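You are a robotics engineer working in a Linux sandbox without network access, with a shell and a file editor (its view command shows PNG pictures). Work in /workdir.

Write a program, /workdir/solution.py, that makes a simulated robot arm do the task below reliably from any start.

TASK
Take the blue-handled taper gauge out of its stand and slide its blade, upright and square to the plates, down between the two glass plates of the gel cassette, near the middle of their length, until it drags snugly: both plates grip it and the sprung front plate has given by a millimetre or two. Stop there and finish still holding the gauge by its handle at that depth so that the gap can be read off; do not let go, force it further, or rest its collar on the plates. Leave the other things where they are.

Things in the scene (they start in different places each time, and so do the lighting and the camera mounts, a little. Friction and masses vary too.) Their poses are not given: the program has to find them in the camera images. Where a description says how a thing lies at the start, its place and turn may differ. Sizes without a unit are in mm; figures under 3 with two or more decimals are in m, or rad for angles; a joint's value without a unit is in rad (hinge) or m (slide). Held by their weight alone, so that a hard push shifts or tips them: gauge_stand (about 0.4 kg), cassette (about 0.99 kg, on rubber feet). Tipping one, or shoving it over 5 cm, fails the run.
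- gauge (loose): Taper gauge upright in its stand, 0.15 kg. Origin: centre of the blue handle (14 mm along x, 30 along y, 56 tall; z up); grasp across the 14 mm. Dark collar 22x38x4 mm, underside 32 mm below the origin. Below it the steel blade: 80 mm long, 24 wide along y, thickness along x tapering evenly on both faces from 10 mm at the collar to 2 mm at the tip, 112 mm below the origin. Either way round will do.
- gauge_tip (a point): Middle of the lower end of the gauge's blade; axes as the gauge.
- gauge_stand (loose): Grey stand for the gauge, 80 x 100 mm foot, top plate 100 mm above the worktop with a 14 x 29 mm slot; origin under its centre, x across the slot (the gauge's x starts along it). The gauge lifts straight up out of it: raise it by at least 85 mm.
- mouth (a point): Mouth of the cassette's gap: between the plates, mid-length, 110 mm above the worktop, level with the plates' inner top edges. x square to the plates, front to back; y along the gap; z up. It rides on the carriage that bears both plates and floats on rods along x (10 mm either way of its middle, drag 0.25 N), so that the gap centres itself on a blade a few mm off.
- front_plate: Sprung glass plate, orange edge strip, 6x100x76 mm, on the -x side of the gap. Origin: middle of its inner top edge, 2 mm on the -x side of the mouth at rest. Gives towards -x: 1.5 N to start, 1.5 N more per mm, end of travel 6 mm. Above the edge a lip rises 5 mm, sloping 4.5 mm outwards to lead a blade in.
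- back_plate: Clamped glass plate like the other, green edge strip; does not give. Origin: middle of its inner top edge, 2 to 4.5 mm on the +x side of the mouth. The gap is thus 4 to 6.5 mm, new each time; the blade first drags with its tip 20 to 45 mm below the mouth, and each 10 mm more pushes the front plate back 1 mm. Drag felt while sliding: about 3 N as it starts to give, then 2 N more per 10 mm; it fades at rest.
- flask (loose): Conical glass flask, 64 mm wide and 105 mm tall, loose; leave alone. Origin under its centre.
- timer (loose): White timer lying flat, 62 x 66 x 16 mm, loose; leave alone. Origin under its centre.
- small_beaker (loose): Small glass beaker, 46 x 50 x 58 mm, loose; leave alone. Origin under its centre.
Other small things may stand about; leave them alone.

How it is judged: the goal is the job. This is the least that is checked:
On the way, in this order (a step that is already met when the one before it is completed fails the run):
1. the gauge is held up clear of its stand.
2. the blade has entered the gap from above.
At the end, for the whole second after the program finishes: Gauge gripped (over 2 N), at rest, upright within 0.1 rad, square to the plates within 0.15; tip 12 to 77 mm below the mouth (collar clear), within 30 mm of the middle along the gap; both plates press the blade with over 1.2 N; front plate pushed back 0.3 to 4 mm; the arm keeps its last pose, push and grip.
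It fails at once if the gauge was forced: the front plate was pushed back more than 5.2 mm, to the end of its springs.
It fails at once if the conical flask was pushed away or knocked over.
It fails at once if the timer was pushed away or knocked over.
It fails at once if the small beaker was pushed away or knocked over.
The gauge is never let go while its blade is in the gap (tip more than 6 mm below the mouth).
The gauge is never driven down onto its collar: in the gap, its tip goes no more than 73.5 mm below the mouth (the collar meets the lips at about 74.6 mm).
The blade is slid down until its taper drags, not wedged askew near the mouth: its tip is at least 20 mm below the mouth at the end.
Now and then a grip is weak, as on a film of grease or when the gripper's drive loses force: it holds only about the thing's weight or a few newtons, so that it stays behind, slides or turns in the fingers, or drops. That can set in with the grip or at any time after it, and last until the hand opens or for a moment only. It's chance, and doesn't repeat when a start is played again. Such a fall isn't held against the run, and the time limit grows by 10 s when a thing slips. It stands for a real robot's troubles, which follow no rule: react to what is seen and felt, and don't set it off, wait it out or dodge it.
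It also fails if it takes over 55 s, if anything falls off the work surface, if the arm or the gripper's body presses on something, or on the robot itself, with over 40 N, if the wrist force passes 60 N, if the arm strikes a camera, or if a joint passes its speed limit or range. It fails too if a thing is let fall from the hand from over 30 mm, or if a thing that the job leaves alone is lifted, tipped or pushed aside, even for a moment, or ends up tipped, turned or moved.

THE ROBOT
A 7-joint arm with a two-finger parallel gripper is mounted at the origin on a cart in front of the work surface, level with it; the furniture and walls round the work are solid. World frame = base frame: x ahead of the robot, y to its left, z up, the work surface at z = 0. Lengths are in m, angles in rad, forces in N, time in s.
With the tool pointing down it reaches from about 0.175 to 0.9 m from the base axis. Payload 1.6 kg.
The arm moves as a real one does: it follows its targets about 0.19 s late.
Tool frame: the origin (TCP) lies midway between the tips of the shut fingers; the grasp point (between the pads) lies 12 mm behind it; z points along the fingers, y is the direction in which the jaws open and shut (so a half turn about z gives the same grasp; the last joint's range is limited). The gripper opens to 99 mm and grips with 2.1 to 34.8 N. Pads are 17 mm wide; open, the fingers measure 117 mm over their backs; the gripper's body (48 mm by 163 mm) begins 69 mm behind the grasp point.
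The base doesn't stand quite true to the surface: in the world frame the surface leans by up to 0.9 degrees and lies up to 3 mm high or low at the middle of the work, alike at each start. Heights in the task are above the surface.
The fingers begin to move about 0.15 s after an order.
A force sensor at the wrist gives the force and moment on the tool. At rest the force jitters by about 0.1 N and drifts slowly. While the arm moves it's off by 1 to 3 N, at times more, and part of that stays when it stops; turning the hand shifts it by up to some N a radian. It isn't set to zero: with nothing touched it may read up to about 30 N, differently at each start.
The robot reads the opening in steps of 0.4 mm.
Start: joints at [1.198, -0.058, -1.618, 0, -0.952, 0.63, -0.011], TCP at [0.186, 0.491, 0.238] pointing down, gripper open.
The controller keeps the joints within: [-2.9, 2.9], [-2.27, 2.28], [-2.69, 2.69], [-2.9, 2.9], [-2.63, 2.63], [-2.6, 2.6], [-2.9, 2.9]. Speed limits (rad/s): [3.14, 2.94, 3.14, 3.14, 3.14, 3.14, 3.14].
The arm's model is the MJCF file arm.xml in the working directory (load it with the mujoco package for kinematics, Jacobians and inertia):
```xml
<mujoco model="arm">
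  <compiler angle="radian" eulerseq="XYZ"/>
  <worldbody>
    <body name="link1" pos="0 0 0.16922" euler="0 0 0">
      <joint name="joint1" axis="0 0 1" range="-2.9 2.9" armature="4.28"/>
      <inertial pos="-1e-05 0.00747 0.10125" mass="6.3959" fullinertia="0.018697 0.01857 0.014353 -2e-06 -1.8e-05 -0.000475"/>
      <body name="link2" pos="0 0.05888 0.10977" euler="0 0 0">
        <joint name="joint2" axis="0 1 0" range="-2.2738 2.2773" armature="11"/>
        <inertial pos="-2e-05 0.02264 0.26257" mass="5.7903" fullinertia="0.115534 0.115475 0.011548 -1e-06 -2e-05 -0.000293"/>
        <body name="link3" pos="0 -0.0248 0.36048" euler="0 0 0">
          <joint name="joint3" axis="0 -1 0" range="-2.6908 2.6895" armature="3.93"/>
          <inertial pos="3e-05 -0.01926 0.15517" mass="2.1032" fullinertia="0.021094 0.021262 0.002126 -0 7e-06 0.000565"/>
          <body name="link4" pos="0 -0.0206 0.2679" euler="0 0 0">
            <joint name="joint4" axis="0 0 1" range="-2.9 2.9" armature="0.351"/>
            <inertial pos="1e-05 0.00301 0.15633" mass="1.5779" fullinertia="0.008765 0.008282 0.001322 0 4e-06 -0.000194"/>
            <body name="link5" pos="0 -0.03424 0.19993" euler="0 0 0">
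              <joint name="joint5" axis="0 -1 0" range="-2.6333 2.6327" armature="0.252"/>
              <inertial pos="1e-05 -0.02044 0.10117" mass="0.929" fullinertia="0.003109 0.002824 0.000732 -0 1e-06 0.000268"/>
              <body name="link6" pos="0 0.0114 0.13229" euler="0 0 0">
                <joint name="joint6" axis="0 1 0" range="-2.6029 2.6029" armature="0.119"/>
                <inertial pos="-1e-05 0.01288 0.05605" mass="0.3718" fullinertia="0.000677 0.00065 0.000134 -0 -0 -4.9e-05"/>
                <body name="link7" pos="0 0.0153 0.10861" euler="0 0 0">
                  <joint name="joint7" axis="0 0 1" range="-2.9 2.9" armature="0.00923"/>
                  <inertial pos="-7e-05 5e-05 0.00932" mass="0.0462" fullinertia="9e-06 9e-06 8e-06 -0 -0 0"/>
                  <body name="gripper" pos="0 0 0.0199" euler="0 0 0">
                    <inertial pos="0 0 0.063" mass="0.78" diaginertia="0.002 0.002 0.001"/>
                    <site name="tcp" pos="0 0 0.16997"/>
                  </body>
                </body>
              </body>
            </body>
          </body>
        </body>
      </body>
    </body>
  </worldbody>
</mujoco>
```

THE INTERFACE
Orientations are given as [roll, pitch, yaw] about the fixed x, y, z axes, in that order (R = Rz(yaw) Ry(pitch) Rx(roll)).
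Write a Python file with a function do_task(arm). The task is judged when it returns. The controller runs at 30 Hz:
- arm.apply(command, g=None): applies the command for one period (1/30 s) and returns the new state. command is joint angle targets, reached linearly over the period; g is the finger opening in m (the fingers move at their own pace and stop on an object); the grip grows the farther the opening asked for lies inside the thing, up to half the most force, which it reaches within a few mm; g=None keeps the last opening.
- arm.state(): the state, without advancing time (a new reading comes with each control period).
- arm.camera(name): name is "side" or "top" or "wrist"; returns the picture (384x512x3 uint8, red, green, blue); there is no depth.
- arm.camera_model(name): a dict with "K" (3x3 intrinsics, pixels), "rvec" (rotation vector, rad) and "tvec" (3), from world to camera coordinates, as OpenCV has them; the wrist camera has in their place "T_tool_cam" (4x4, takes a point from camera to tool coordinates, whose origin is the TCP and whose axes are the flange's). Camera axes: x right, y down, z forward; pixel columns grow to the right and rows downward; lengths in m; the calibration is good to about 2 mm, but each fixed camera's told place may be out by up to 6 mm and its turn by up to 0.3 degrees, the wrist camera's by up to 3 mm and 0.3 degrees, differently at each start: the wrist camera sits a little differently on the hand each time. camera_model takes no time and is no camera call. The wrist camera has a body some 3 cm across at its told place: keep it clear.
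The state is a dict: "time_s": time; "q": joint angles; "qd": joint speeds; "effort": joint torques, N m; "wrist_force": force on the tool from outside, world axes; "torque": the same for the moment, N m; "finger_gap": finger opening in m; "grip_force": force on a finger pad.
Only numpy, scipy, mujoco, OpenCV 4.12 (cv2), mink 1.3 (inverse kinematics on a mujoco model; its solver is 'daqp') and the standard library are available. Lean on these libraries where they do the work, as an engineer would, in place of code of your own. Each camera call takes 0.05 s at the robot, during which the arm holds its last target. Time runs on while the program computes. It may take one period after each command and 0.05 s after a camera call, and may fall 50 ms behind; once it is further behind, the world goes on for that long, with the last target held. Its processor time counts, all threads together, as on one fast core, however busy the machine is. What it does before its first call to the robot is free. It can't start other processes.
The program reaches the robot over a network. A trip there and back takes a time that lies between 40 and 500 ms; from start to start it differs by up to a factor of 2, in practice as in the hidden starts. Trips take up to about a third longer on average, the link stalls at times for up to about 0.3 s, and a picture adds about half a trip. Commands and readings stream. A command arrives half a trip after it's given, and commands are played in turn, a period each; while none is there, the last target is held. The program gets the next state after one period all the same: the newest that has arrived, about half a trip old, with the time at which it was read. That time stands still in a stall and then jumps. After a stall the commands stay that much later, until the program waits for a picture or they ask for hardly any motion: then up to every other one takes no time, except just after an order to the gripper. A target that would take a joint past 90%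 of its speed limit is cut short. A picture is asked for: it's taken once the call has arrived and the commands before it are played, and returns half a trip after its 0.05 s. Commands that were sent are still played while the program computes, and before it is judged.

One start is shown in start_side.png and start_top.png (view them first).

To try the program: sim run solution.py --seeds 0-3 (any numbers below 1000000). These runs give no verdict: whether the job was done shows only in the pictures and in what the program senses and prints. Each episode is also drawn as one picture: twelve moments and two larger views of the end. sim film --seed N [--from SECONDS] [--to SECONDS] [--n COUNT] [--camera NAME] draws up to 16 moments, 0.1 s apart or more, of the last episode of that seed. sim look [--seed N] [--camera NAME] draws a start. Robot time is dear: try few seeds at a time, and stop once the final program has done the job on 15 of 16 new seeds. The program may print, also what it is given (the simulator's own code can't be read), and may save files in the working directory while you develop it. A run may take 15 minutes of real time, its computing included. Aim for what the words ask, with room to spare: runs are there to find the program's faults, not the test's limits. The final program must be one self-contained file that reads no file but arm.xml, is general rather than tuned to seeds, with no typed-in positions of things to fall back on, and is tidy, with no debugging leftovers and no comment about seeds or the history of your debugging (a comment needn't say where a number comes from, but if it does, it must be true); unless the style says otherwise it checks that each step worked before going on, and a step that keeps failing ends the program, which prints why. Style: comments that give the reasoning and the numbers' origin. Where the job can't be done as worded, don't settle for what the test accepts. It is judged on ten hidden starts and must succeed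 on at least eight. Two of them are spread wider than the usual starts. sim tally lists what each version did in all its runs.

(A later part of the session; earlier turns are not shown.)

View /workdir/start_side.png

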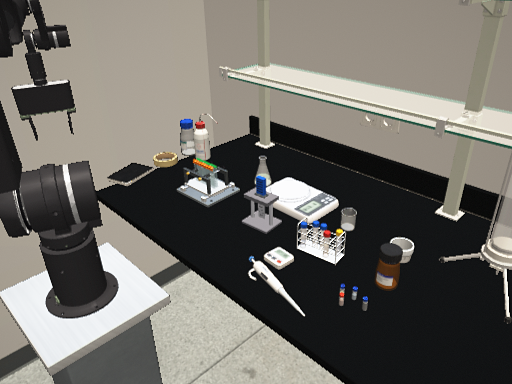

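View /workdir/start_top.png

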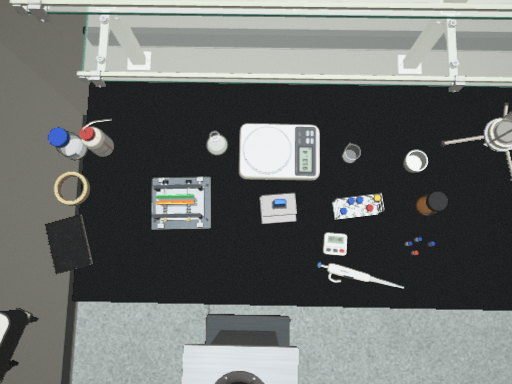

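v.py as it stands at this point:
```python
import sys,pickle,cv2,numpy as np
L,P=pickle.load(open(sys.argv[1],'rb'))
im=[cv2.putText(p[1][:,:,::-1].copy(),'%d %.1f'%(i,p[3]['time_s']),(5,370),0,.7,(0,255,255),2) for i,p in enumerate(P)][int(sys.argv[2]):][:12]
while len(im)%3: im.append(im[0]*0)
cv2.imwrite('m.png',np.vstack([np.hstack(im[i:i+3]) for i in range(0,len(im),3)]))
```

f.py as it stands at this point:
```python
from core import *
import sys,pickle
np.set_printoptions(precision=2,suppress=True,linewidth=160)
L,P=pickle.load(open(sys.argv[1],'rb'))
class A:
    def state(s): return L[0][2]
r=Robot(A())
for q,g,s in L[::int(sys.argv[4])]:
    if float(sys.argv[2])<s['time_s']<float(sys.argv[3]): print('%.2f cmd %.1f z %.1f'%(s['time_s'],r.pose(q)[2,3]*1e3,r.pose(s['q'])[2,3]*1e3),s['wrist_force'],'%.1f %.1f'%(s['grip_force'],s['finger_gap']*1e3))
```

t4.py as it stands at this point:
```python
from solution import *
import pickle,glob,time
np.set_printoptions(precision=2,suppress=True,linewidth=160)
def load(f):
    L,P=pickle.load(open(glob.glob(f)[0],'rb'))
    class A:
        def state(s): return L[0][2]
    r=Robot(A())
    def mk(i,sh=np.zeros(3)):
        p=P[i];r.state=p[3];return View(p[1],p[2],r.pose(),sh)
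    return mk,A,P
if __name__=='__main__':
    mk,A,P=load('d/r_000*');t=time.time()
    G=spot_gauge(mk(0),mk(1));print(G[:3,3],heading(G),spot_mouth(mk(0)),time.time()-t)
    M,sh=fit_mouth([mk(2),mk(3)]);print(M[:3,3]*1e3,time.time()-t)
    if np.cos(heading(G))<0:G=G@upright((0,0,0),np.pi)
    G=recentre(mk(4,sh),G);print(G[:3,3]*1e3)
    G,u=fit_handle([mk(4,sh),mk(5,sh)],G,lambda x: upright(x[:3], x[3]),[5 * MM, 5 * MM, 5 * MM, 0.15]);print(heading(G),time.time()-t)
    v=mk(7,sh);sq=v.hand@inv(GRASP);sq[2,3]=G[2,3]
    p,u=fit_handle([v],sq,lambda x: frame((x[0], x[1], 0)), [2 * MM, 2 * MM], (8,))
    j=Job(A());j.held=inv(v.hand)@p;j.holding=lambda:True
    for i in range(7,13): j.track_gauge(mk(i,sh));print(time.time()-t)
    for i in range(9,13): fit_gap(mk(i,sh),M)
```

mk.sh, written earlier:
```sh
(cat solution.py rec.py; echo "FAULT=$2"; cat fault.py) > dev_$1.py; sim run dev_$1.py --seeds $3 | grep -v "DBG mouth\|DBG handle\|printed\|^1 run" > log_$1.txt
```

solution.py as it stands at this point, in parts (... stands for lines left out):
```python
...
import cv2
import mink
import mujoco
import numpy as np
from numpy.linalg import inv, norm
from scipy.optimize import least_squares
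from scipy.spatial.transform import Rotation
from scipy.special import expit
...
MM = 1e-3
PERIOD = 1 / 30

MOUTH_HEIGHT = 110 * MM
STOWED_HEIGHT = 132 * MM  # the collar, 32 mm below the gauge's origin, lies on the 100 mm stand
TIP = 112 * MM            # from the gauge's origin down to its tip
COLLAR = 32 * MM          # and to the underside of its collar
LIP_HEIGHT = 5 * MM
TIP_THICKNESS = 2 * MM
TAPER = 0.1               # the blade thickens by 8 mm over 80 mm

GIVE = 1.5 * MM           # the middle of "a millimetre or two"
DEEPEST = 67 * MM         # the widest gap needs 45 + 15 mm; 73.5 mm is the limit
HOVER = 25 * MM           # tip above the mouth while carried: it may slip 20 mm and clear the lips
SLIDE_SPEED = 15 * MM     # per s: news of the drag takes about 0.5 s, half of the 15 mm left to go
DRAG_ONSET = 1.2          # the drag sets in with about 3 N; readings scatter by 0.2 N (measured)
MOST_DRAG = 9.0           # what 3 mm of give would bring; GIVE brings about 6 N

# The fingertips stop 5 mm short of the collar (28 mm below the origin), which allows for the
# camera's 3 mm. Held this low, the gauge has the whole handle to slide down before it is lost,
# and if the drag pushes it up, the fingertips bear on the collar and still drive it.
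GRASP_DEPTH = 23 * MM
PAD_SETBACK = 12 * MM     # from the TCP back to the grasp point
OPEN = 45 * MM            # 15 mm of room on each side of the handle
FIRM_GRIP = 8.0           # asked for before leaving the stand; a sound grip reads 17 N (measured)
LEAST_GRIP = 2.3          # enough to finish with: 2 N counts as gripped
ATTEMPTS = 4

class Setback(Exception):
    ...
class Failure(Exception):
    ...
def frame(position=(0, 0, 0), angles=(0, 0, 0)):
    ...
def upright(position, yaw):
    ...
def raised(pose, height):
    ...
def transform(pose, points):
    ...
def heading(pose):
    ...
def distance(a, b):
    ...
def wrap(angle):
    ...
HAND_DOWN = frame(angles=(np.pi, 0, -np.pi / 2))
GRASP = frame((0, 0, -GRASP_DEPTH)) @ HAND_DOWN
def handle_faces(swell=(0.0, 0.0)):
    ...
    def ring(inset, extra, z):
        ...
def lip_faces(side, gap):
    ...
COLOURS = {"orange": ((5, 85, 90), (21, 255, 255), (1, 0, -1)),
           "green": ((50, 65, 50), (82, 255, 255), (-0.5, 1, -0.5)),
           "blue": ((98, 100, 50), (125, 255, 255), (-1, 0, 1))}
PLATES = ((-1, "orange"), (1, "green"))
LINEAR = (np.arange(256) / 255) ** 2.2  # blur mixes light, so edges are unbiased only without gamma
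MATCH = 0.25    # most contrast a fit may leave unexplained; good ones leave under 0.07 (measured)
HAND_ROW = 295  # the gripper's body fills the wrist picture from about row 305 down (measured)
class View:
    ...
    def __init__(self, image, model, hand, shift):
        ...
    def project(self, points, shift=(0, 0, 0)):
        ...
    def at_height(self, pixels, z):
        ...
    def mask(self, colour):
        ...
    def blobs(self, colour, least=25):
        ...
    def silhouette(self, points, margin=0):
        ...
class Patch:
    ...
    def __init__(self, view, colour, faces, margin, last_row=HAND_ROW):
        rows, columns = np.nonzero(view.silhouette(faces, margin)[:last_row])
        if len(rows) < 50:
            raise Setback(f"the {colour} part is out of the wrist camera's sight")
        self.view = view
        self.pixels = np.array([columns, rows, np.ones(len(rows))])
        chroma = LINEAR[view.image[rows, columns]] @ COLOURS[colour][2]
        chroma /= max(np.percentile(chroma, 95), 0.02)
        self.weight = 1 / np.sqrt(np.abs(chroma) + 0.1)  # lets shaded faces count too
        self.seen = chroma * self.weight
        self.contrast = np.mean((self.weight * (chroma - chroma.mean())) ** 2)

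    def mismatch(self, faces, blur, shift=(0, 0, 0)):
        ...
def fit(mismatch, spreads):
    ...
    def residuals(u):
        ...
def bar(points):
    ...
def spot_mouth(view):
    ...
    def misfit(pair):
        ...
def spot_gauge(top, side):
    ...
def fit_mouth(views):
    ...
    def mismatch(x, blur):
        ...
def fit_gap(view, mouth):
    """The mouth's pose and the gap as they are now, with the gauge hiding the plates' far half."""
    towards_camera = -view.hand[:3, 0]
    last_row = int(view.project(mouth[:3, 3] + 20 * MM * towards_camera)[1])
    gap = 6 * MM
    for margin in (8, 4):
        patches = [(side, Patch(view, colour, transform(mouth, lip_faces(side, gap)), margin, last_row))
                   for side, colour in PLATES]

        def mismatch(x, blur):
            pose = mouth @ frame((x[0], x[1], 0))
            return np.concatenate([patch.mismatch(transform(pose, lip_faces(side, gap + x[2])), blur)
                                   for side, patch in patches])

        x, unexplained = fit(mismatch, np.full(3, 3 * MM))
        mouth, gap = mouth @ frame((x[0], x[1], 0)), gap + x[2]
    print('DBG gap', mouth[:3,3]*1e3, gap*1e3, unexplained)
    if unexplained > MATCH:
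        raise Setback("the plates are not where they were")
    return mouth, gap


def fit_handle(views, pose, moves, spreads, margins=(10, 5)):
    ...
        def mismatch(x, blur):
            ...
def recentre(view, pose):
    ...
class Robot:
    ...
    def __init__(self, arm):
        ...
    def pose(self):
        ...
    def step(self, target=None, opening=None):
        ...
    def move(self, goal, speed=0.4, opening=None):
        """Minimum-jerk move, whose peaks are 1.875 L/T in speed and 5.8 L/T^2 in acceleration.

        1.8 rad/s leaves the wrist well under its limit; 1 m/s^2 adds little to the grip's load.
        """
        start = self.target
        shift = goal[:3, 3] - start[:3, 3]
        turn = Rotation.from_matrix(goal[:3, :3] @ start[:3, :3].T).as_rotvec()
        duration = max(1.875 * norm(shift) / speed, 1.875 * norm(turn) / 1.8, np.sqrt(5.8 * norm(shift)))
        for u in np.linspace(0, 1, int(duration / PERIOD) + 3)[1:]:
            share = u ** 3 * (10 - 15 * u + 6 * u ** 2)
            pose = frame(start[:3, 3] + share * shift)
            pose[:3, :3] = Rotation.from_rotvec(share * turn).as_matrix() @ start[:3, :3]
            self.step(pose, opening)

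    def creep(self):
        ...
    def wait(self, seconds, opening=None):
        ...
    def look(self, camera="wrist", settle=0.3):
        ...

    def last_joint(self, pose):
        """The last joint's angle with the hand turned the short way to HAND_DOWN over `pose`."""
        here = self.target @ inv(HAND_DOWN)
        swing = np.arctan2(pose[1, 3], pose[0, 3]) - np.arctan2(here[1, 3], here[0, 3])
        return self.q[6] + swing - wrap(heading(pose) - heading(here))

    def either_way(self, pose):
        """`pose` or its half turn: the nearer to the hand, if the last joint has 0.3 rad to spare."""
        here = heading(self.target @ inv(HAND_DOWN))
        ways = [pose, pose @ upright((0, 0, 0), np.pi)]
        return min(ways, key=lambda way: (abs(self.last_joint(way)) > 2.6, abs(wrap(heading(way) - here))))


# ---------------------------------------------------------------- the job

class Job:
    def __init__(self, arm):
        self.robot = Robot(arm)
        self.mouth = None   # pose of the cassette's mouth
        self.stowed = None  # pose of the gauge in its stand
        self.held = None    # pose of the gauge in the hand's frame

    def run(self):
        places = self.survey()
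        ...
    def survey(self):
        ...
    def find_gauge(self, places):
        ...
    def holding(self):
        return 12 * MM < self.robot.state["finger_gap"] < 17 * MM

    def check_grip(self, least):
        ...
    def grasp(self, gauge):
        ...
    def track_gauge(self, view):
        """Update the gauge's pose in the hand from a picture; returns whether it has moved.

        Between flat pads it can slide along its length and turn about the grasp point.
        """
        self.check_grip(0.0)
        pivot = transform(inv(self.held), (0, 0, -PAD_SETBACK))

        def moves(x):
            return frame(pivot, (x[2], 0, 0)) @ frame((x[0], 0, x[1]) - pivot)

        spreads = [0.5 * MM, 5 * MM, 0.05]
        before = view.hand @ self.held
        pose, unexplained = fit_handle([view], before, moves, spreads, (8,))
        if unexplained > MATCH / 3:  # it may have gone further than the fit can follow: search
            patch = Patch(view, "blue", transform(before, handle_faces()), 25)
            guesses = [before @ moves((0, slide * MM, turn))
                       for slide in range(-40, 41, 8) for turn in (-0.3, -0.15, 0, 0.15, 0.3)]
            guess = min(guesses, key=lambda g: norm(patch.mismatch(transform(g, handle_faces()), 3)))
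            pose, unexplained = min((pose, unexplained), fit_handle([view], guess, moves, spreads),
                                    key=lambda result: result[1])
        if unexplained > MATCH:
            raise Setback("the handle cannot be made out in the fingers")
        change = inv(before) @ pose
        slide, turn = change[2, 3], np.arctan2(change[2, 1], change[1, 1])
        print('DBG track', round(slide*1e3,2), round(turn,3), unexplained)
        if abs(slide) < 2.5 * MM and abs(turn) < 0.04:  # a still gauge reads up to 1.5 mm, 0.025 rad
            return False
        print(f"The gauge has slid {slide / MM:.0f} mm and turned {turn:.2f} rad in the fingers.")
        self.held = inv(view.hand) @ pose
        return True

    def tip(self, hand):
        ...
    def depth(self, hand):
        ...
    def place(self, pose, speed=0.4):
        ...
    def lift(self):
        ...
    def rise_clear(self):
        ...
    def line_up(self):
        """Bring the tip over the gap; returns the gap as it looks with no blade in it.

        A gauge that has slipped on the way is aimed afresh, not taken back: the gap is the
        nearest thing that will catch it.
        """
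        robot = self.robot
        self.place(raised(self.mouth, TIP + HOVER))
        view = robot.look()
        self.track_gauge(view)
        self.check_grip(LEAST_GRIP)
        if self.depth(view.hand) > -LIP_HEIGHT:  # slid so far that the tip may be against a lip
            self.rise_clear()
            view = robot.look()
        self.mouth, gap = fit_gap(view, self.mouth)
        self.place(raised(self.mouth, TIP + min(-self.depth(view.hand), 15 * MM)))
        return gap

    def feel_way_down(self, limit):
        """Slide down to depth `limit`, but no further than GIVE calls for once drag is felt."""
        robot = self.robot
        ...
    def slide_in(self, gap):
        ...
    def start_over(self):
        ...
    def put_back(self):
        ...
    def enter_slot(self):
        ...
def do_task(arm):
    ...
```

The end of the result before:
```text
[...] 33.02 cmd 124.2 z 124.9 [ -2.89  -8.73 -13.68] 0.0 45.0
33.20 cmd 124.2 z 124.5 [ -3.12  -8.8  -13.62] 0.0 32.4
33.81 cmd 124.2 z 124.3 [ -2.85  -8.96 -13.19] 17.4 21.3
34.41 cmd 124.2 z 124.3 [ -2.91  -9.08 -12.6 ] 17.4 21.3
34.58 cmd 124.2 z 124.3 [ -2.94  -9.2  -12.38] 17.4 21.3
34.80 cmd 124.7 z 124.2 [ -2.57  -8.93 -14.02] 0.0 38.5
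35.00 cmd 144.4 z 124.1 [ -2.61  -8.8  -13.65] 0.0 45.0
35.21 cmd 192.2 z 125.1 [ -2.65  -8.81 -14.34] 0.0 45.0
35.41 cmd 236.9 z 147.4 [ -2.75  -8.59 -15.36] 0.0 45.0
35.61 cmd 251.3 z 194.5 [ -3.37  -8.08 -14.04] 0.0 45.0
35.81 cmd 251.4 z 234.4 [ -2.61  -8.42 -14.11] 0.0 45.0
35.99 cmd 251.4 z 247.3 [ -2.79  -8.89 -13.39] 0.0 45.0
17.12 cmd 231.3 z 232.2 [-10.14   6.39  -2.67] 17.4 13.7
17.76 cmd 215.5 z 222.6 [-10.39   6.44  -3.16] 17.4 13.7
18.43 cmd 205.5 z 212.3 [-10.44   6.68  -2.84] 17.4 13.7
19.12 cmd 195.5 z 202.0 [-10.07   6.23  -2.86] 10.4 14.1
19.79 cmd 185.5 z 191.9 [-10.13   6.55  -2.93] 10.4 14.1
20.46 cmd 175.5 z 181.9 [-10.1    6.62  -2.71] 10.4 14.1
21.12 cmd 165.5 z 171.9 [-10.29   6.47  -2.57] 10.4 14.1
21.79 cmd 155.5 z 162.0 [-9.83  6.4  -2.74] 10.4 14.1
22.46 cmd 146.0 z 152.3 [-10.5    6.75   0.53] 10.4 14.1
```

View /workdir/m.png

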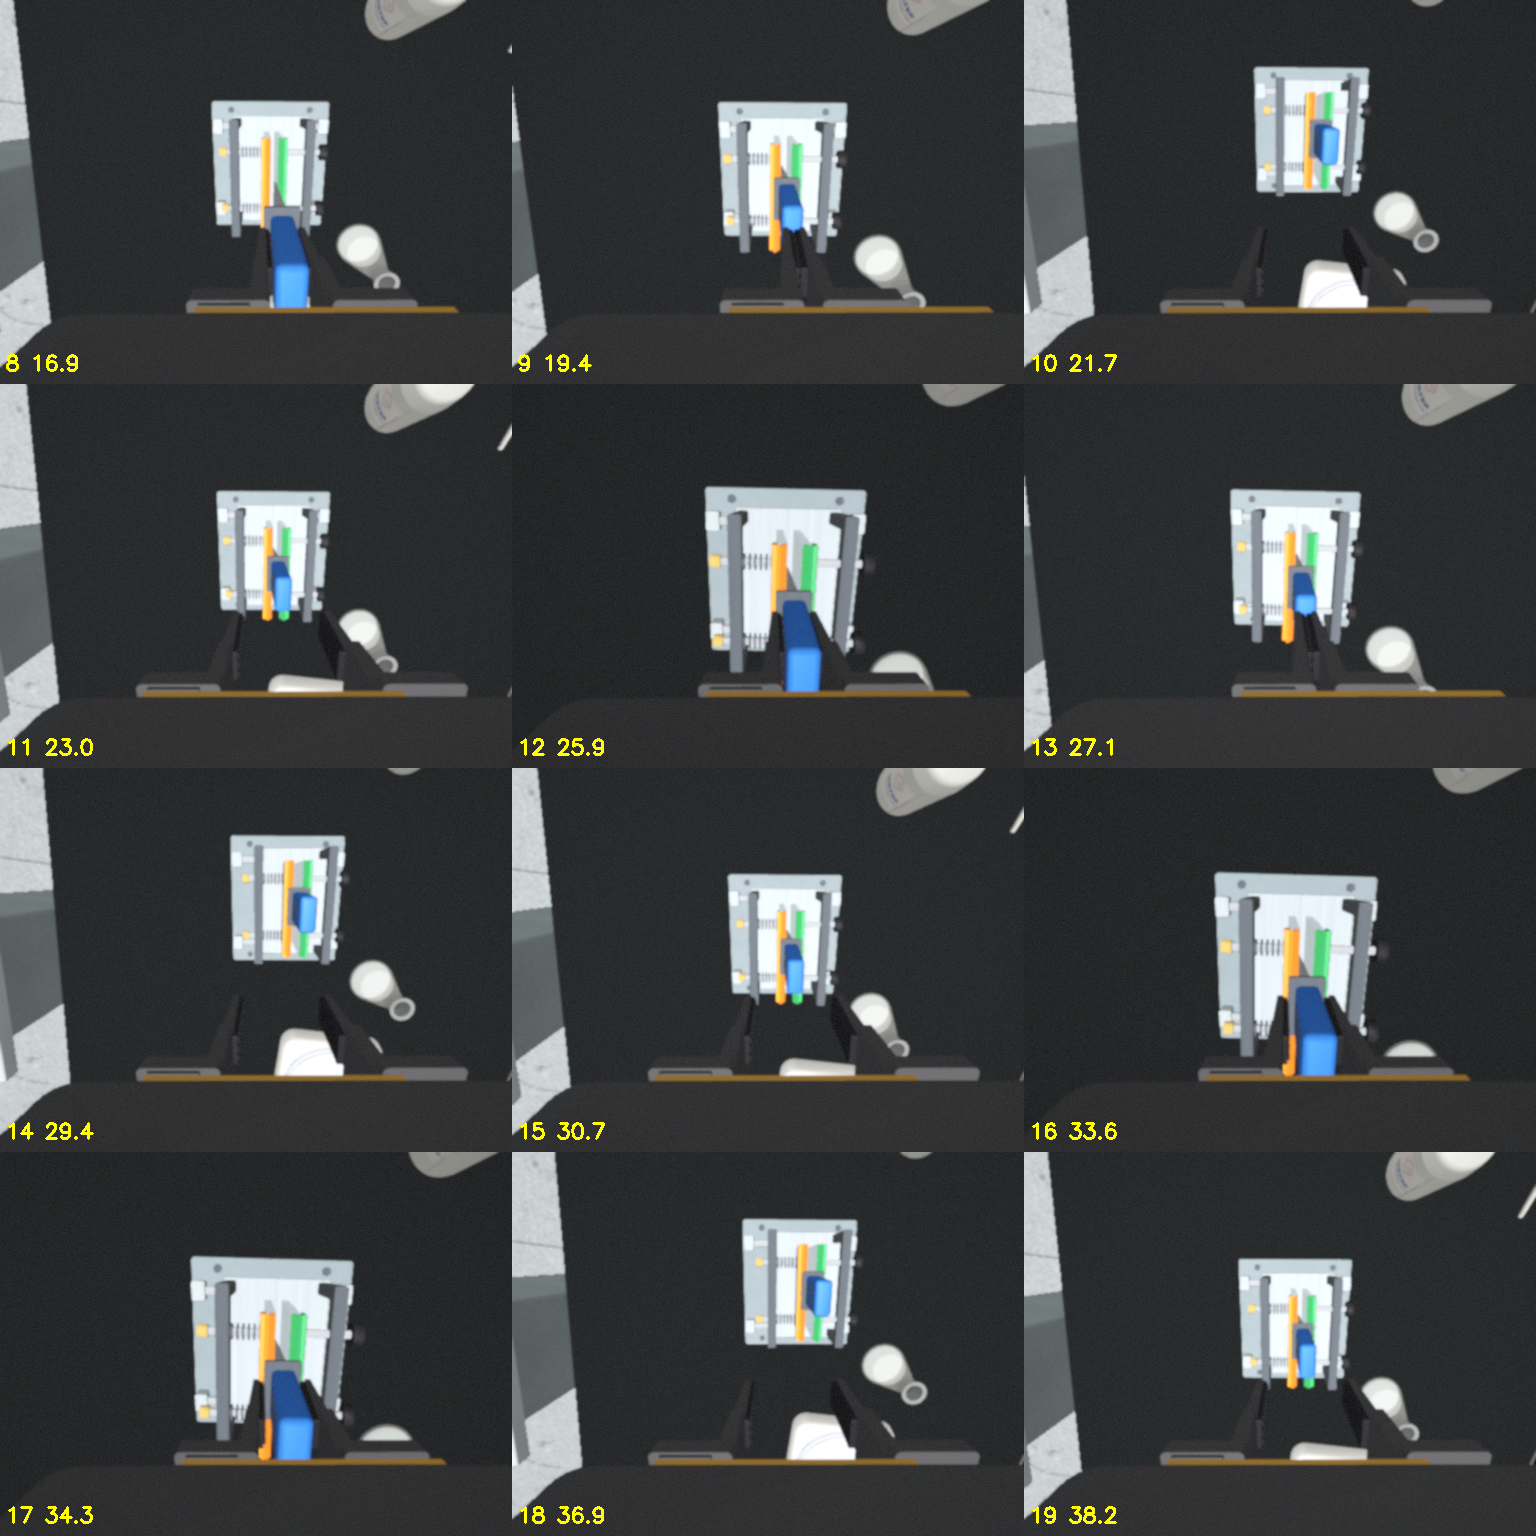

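```bash
cd /workdir; python - <<'E'
s=open('solution.py').read()
def rep(a,b):
    global s
    assert s.count(a)==1,a
    s=s.replace(a,b)
rep('''# The fingertips stop 5 mm short of the collar (28 mm below the origin), which allows for the
# camera's 3 mm. Held this low, the gauge has the whole handle to slide down before it is lost,
# and if the drag pushes it up, the fingertips bear on the collar and still drive it.
GRASP_DEPTH = 23 * MM''','''# The fingertips stop 8 mm short of the collar (its top is 28 mm below the origin), which allows
# for the camera's 3 mm and the fit's error. Held this low, the gauge has most of the handle to
# slide down before it is lost, and if the drag pushes it up, the fingertips meet the collar.
GRASP_DEPTH = 20 * MM''')
a=s.index('    def either_way');b=s.index('# ---------------------------------------------------------------- the job')
s=s[:a]+'''    def either_way(self, pose):
        """`pose` or its half turn: the nearer to the hand, if the last joint has 0.3 rad to spare.

        A hand that is already lined up stays so, as it may be holding the blade in a slot.
        """
        here = heading(self.target @ inv(HAND_DOWN))
        near, far = sorted([pose, pose @ upright((0, 0, 0), np.pi)],
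                           key=lambda way: abs(wrap(heading(way) - here)))
        lined_up = abs(wrap(heading(near) - here)) < 0.15 and distance(near, self.target) < 30 * MM
        return near if lined_up or abs(self.last_joint(near)) < 2.6 else far


'''+s[b:]
open('solution.py','w').write(s)
E
cat > t7.py <<'E'
from solution import *
import itertools
class A:
    def __init__(s): s.q=np.array([1.198,-0.058,-1.618,0,-0.952,0.63,-0.011]);s.v=0;s.m=np.zeros(7);s.n=0
    def state(s): return {'q':s.q}
    def apply(s,q,g): s.v=max(s.v,abs(q-s.q).max()*30);s.q=q.copy();s.m=np.maximum(s.m,abs(q));s.n+=1;return s.state()
rng=np.random.default_rng(0);out=[]
for k in range(120):
    a=A();r=Robot(a)
    M=upright([rng.uniform(.38,.68),rng.uniform(.05,.36),.11],rng.uniform(-1.2,1.2));G=upright([rng.uniform(.35,.6),rng.uniform(-.25,.05),.132],rng.uniform(-1.2,1.2))
    al=r.either_way(M);ac=al@upright((0,0,0),np.copysign(np.pi/2,r.last_joint(al)))
    for p in(ac,al): r.move(p@frame((.012,-.045,.08))@HAND_DOWN)
    g=r.either_way(G);r.move(g@frame((-.025,-.045,.065))@HAND_DOWN);r.move(g@GRASP);r.move(raised(r.target,.13))
    r.move(r.either_way(raised(M,.137))@GRASP);r.move(r.either_way(raised(M,.05))@GRASP)
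    out.append([a.v,a.n/30,*a.m])
print(np.max(out,0).round(2))
E
python t7.py
sh mk.sh e "('line_up',15,2,.0155,None)" 24
sh mk.sh f "('feel_way_down',10,2,.0155,None)" 25
sh mk.sh g "('feel_way_down',30,None,.01402,None)" 26; tail -n 40 log_[efg].txt
```

```text
==> log_e.txt <==
seed 24: ran (26.75 s, 0.43 s of it while the program computed)
  peaks (forces smoothed over 0.04 s; joint_speed as a share of its limit): {'wrist_N': 24.82, 'joint_speed': 0.57}
    DBG track -0.1 0.001 0.007828845334322031
    DBG track -28.91 -0.177 0.010603651334301634
    The gauge has slid -29 mm and turned -0.18 rad in the fingers.
    DBG gap [467.21 258.24 114.82] 4.232160519476642 0.575241279071695
    17.0 s: the plates are not where they were; taking a new grasp.
    DBG track -0.34 -0.004 0.012384236898633938
    DBG track -0.4 -0.006 0.012552277017075732
    DBG track -0.4 -0.007 0.012440235029901901
    Stopped: the gauge will not go back into its stand.
    d/r_017_6.pkl
seed 24 drawn, picture: /workdir/pics/film_20_24.png

==> log_f.txt <==
seed 25: ran (19.72 s, 0.58 s of it while the program computed)
  peaks (forces smoothed over 0.04 s; joint_speed as a share of its limit): {'wrist_N': 4.34, 'joint_speed': 0.56}
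    DBG track 0.78 -0.014 0.010042113285355352
    DBG track 0.7 -0.011 0.015019287223288803
    DBG gap [479.92  74.05 113.8 ] 5.0192843504888245 0.012972303603048383
    DBG onset -0.006133524613385705 0.03019284350488824
    DBG track -35.12 -0.016 0.011577217634894022
    The gauge has slid -35 mm and turned -0.02 rad in the fingers.
    DBG gap [479.35  73.55 113.8 ] 5.7613800015259855 0.010599792622982353
    DBG adjust 0.0007420956510371616 0.036382211831295724 0.01598546772649433
    DBG track 0.11 0.008 0.04691874062762876
    DBG gap [479.3   73.43 113.8 ] 6.534087279507642 0.011127491076246441
    Done: the tip is about 44 mm below the mouth and the front plate has given 1.5 mm.
    d/r_018_964.pkl
seed 25 drawn, picture: /workdir/pics/film_21_25.png

==> log_g.txt <==
seed 26: ran (39.03 s, 1.38 s of it while the program computed)
  peaks (forces smoothed over 0.04 s; joint_speed as a share of its limit): {'wrist_N': 5.64, 'joint_speed': 0.56}
    DBG track 0.4 -0.006 0.008648700331964696
    DBG track 0.6 -0.011 0.03580156518771375
    DBG gap [445.62 193.94 115.69] 5.929039180120109 0.0052865943374586395
    DBG onset 0.0008556437319733184 0.0392903918012011
    DBG track -0.88 -0.023 0.11918418261305284
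    16.4 s: the grip is weak, 0.6 N; taking a new grasp.
    DBG track -59.2 0.525 0.0991578991704424
    The gauge has slid -59 mm and turned 0.52 rad in the fingers.
    DBG track 1.99 -0.027 0.04618991564892813
    DBG track 2.27 -0.031 0.019490775698629365
    DBG gap [447.76 192.96 115.69] 5.969860085246913 0.006607738950714688
    DBG onset 0.03665947103249949 0.03969860085246914
    DBG track 2.22 -0.03 0.05082155344898711
    DBG gap [447.67 193.03 115.69] 7.461392177681003 0.008852978022532302
    Done: the tip is about 52 mm below the mouth and the front plate has given 1.5 mm.
    d/r_019_61.pkl
seed 26 drawn, picture: /workdir/pics/film_22_26.png
Traceback (most recent call last):
  File "/workdir/t7.py", line 13, in <module>
    g=r.either_way(G);r.move(g@frame((-.025,-.045,.065))@HAND_DOWN);r.move(g@GRASP);r.move(raised(r.target,.13))
                      ~~~~~~^^^^^^^^^^^^^^^^^^^^^^^^^^^^^^^^^^^^^^^
  File "/workdir/solution.py", line 380, in move
    self.step(pose, opening)
    ~~~~~~~~~^^^^^^^^^^^^^^^
  File "/workdir/solution.py", line 363, in step
    raise Failure("the hand cannot reach where it has to go")
solution.Failure: the hand cannot reach where it has to go
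```

```bash
cd /workdir; python v.py d/r_017* 7; cp m.png m1.png; python v.py d/r_019* 8; python f.py d/r_017* 13.5 23 6; sed -i 's/^    g=r.either_way(G);r.move(g@frame((-.025,-.045,.065))@HAND_DOWN);/    g=r.either_way(G)\n    try: r.move(g@frame((-.025,-.045,.065))@HAND_DOWN)\n    except Failure: print(M[:2,3],heading(M),G[:2,3],heading(G),heading(g),r.q);continue\n    /' t7.py; python t7.py
```

View /workdir/m1.png

View /workdir/m.png

```text
13.69 cmd 232.0 z 231.2 [-1.4  -3.33  1.38] 17.4 13.7
13.89 cmd 232.0 z 231.5 [-1.48 -3.65  2.4 ] 17.4 13.7
14.10 cmd 232.0 z 231.9 [-1.53 -2.79 -0.7 ] 17.4 13.7
14.29 cmd 232.0 z 232.3 [-1.17 -1.45  1.67] 17.4 13.7
14.47 cmd 232.0 z 232.8 [-0.53 -3.12  0.85] 17.4 13.7
14.69 cmd 232.0 z 233.0 [-1.26 -1.91  1.87] 17.4 13.7
14.89 cmd 232.0 z 232.4 [-0.68 -2.    1.31] 17.4 13.7
15.10 cmd 232.0 z 232.1 [-0.51 -3.54  1.15] 17.4 13.7
15.30 cmd 232.0 z 231.7 [-1.02 -2.26  1.64] 17.4 13.7
15.97 cmd 232.1 z 232.0 [-1.46 -2.8   1.6 ] 17.4 13.7
16.17 cmd 247.5 z 232.0 [-1.23 -2.8   1.75] 17.4 13.7
16.36 cmd 259.2 z 235.4 [-0.79 -2.3   0.36] 17.4 13.7
16.57 cmd 259.2 z 252.7 [-1.77 -2.85  2.39] 17.4 13.7
17.06 cmd 259.2 z 259.0 [-1.47 -2.48  1.32] 17.4 13.7
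17.27 cmd 259.2 z 259.1 [-1.18 -2.38  1.59] 17.4 13.7
17.47 cmd 259.2 z 259.2 [-1.32 -2.45  1.28] 17.4 13.7
17.67 cmd 259.2 z 259.2 [-1.76 -1.93  1.37] 17.4 13.7
17.86 cmd 259.3 z 259.2 [-1.35 -1.73  1.42] 17.4 13.7
18.07 cmd 259.6 z 259.1 [-1.82 -1.26  1.83] 17.4 13.7
18.27 cmd 259.9 z 259.4 [-1.34 -1.66  1.24] 17.4 13.7
18.46 cmd 260.4 z 260.1 [-1.68 -1.78  1.41] 17.4 13.7
18.67 cmd 260.8 z 260.6 [-1.89 -2.02  2.24] 17.4 13.7
18.87 cmd 261.1 z 261.3 [-1.   -2.56  1.84] 17.4 13.7
19.07 cmd 261.3 z 261.4 [-1.72 -2.88  0.95] 17.4 13.7
19.26 cmd 261.4 z 261.1 [-0.15 -3.5   1.4 ] 17.4 13.7
19.47 cmd 261.4 z 260.6 [-0.96 -3.2   1.71] 17.4 13.7
19.67 cmd 261.4 z 261.0 [-0.65 -3.18  1.56] 17.4 13.7
20.17 cmd 257.5 z 261.6 [-1.41 -2.85  1.63] 17.4 13.7
20.37 cmd 234.0 z 261.4 [-1.2  -2.87  1.69] 17.4 13.7
20.55 cmd 223.6 z 253.7 [-1.21 -3.04  1.71] 17.4 13.7
20.76 cmd 220.6 z 232.0 [-1.   -3.06  1.09] 17.4 13.7
20.97 cmd 217.6 z 223.8 [-1.09 -3.31  1.83] 17.4 13.7
21.12 cmd 215.2 z 222.8 [-2.41 -1.62 13.53] 17.4 13.7
21.36 cmd 228.2 z 222.2 [-2.76 -0.68 25.31] 17.5 13.7
21.56 cmd 235.1 z 222.0 [-3.13 -0.12 28.32] 17.5 14.1
21.77 cmd 235.1 z 222.8 [-1.3  -3.09  0.95] 17.3 13.7
22.24 cmd 230.5 z 234.5 [-1.03 -2.74  1.64] 17.3 13.7
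22.45 cmd 223.1 z 234.7 [-0.89 -3.12  1.7 ] 17.4 13.7
22.64 cmd 220.1 z 228.2 [-1.3  -2.64  1.24] 17.3 13.7
22.85 cmd 217.1 z 222.9 [-1.25 -2.72  1.75] 17.4 13.7
[0.53703042 0.07757005] 1.156662463504095 [ 0.4928489  -0.24807734] 0.6543580829409326 -2.487234570648861 [ 6.96369965e-02  9.44160586e-02 -1.56277694e+00 -1.24352995e-07
 -8.73674086e-01  6.10725456e-01 -2.89894801e+00]
[ 2.54 12.    1.2   0.65  2.17  0.    1.2   0.86  2.64]
```

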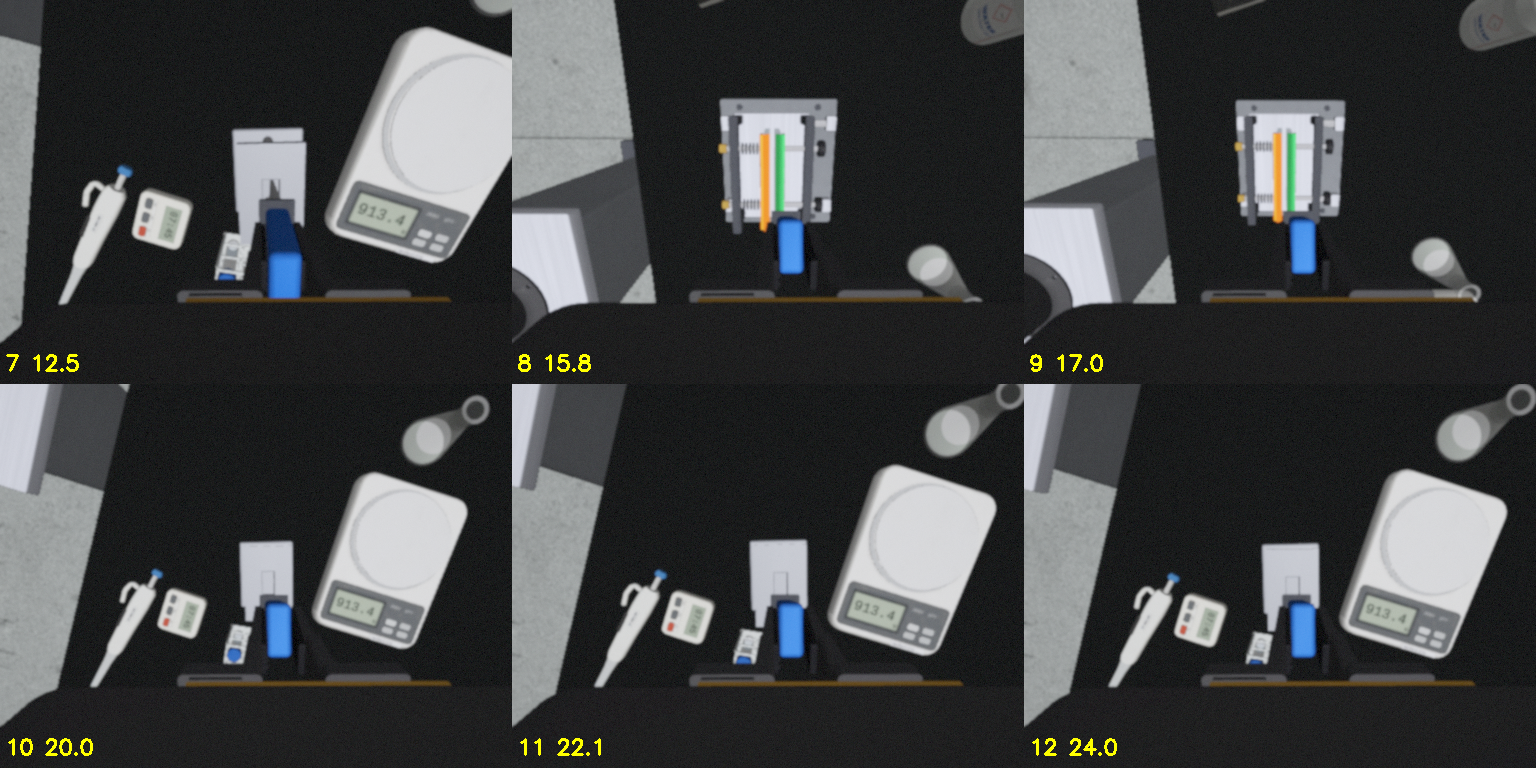

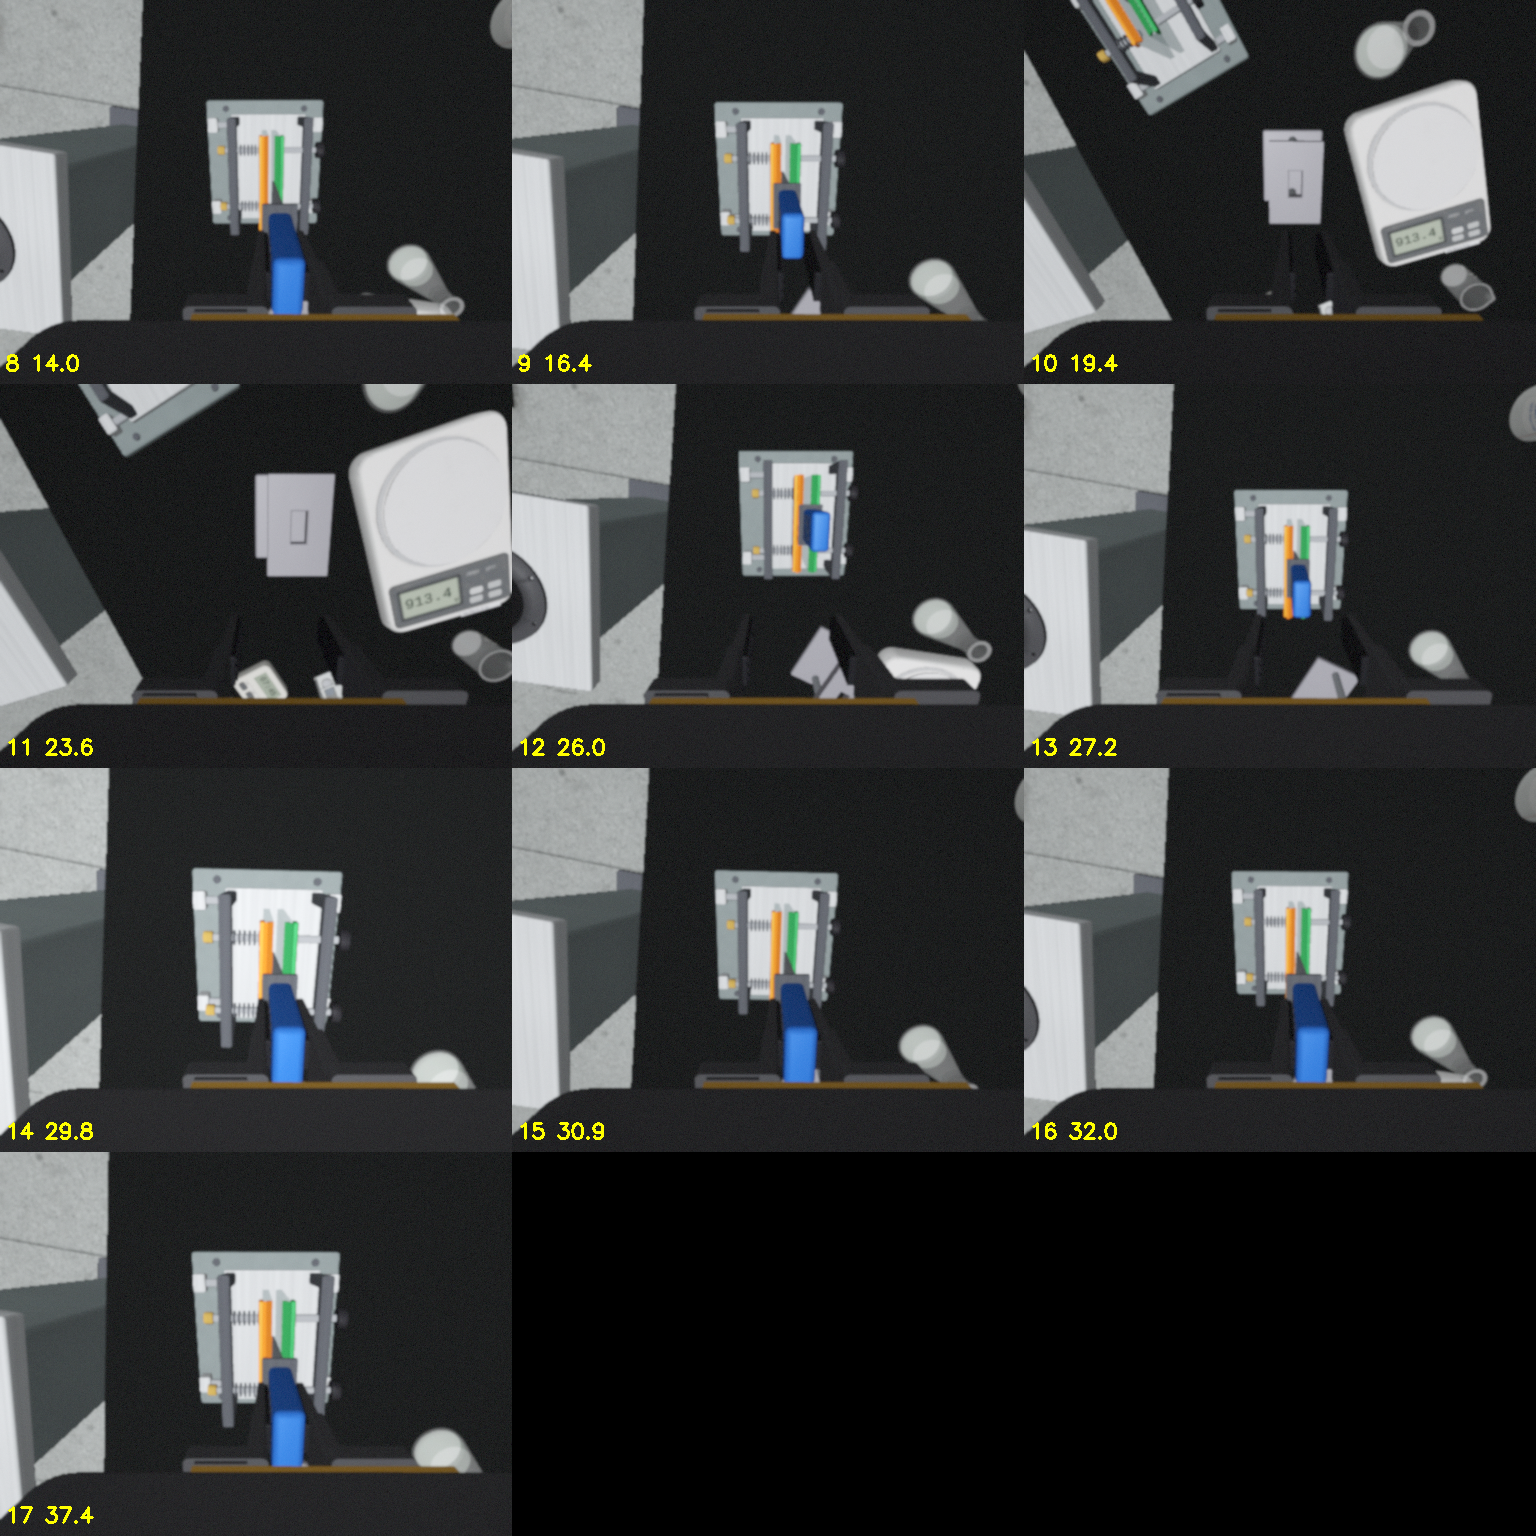

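```bash
cd /workdir; python - <<'E'
s=open('solution.py').read()
def rep(a,b):
    global s
    assert s.count(a)==1,a
    s=s.replace(a,b)
rep('''HOVER = 25 * MM           # tip above the mouth while carried: it may slip 20 mm and clear the lips
''','''HOVER = 45 * MM           # tip above the mouth while carried: it may slip 40 mm and clear the lips
''')
rep('LIP_HEIGHT = 5 * MM\n','')
rep('''        if len(rows) < 50:
            raise Setback(f"the {colour} part is out of the wrist camera's sight")
        self.view = view
        self.pixels = np.array([columns, rows, np.ones(len(rows))])
        chroma = LINEAR[view.image[rows, columns]] @ COLOURS[colour][2]
        chroma /= max(np.percentile(chroma, 95), 0.02)
''','''        chroma = LINEAR[view.image[rows, columns]] @ COLOURS[colour][2]
        if np.count_nonzero(chroma > 0.05) < 30:  # greys stay below this
            raise Setback(f"the wrist camera sees nothing {colour} where it should")
        chroma /= max(np.percentile(chroma, 95), 0.05)
        self.view = view
        self.pixels = np.array([columns, rows, np.ones(len(rows))])
''')
rep('''    gap = 6 * MM
    for margin in (8, 4):
''','''    gap = 6 * MM
    # A knock may have moved the carriage anywhere within its 10 mm each way.
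    wide = [(side, Patch(view, colour, transform(mouth, lip_faces(side, gap)), 15, last_row))
            for side, colour in PLATES]
    mouth = min((mouth @ frame((x * MM, 0, 0)) for x in range(-12, 13, 2)),
                key=lambda pose: sum(norm(patch.mismatch(transform(pose, lip_faces(side, gap)), 1.5))
                                     for side, patch in wide))
    for margin in (6, 4):
''')
rep('''        if self.depth(view.hand) > -LIP_HEIGHT:  # slid so far that the tip may be against a lip
            self.rise_clear()
            view = robot.look()
        self.mouth, gap = fit_gap(view, self.mouth)
        self.place(raised(self.mouth, TIP + min(-self.depth(view.hand), 15 * MM)))
''','''        mouth, gap = fit_gap(view, self.mouth)
        # A carriage that has been moved may be at its stop. Aiming a little towards its old place
        # lets the blade draw it back, so that it floats and both plates press alike.
        moved = (inv(self.mouth) @ mouth)[0, 3]
        self.mouth = mouth @ frame((-np.copysign(1.5 * MM, moved) if abs(moved) > 4 * MM else 0, 0, 0))
        self.place(raised(self.mouth, TIP + 13 * MM))  # 8 mm above the lips
''')
rep('''        return 12 * MM < self.robot.state["finger_gap"] < 17 * MM''','''        state = self.robot.state
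        return 12 * MM < state["finger_gap"] < 17 * MM and state["grip_force"] > 0''')
rep('MATCH / 3:','MATCH / 4:')
rep('''        duration = max(''','''        if norm(turn) > np.pi / 2 and abs(self.last_joint(goal @ inv(HAND_DOWN))) > 2.9:
            turn *= 1 - 2 * np.pi / norm(turn)  # the last joint's limit bars the short way round
        duration = max(''')
open('solution.py','w').write(s)
E
python t7.py
cat > t8.py <<'E'
from t4 import *
import solution as S
for f,I in (('d/r_017*',(8,9,10,11,12)),('d/r_018*',(9,10)),('d/r_012*',(8,9))):
    S.print=lambda *a:None
    mk,A,P=load(f);G=spot_gauge(mk(0),mk(1))[0];M,sh=fit_mouth([mk(2),mk(3)])
    if np.cos(heading(G))<0:G=G@upright((0,0,0),np.pi)
    G=recentre(mk(4,sh),G);G,u=fit_handle([mk(4,sh),mk(5,sh)],G,lambda x: upright(x[:3], x[3]),[5 * MM, 5 * MM, 5 * MM, 0.15])
    v=mk(6,sh);sq=v.hand@inv(GRASP);sq[2,3]=G[2,3]
    p,u=fit_handle([v],sq,lambda x: frame((x[0], x[1], 0)), [2 * MM, 2 * MM], (8,));H=inv(v.hand)@p
    for i in I:
        v=mk(i,sh);j=Job(A());j.held=H;j.check_grip=lambda x:1;j.track_gauge(v)
        a=inv(H)@j.held
        g,u=fit_handle([v],v.hand@j.held,lambda x:frame(x[:3],(x[3],0,0)),[.0005,.003,.005,.05],(6,5));c=inv(v.hand@H)@g
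        print(f,i,a[:3,3]*1e3,round(a[2,1],3),'free',c[:3,3]*1e3,round(c[2,1],3),round(u,3), 'tip vs slot',transform(inv(G)@g,(0,0,-TIP))*1e3,transform(inv(G)@v.hand@j.held,(0,0,-TIP))*1e3)
    print((inv(M)@fit_gap(mk(I[0],sh),M)[0])[:3,3]*1e3)
E
python t8.py
```

```text
[ 2.54 12.4   1.2   0.65  2.17  0.    1.2   0.86  2.64]
d/r_017* 8 [ -0.46  -2.91 -28.91] -0.176 free [ -0.56  -1.54 -27.77] -0.15 0.011 tip vs slot [ 44.63 394.36 -14.55] [ 43.46 390.17 -15.2 ]
d/r_017* 9 [ -0.44  -2.95 -29.02] -0.175 free [ -0.66  -0.16 -26.61] -0.122 0.011 tip vs slot [ 45.69 399.45  12.89] [ 43.37 391.06  11.37]
d/r_017* 10 [ -0.19  -7.59 -31.77] -0.288 free [ -0.2   -7.59 -31.73] -0.289 0.007 tip vs slot [  0.42 -16.48   9.43] [  0.43 -16.34   9.38]
d/r_017* 11 [ -0.17  -7.57 -31.74] -0.289 free [ -0.19  -7.24 -31.52] -0.282 0.007 tip vs slot [  0.5  -16.38 -18.07] [  0.53 -17.41 -18.26]
d/r_017* 12 [ -0.16  -7.54 -31.67] -0.289 free [ -0.19  -7.03 -31.35] -0.278 0.007 tip vs slot [  0.35 -11.04 -18.02] [  0.38 -12.73 -18.28]
[-10.12   0.56   0.  ]
d/r_018* 9 [  0.02   0.2  -35.12] -0.016 free [ -0.14   1.37 -33.33] -0.011 0.011 tip vs slot [-48.47 213.43 -51.12] [-48.04 211.72 -52.91]
d/r_018* 10 [  0.02   0.21 -35.08] -0.017 free [ -0.15   1.42 -33.21] -0.012 0.012 tip vs slot [-48.77 215.04 -58.75] [-48.33 213.35 -60.64]
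[-0.47  0.18  0.  ]
d/r_012* 8 [-0.01  0.07 -4.06] -0.011 free [-0.23  0.91 -2.34] -0.015 0.006 tip vs slot [192.57 417.21   4.16] [192.55 416.8    2.43]
d/r_012* 9 [-0.03  0.08 -4.01] -0.013 free [-0.34  1.21 -1.6 ] -0.02 0.006 tip vs slot [193.48 418.72 -56.09] [193.57 418.3  -58.52]
[-0.11  0.37  0.  ]
```

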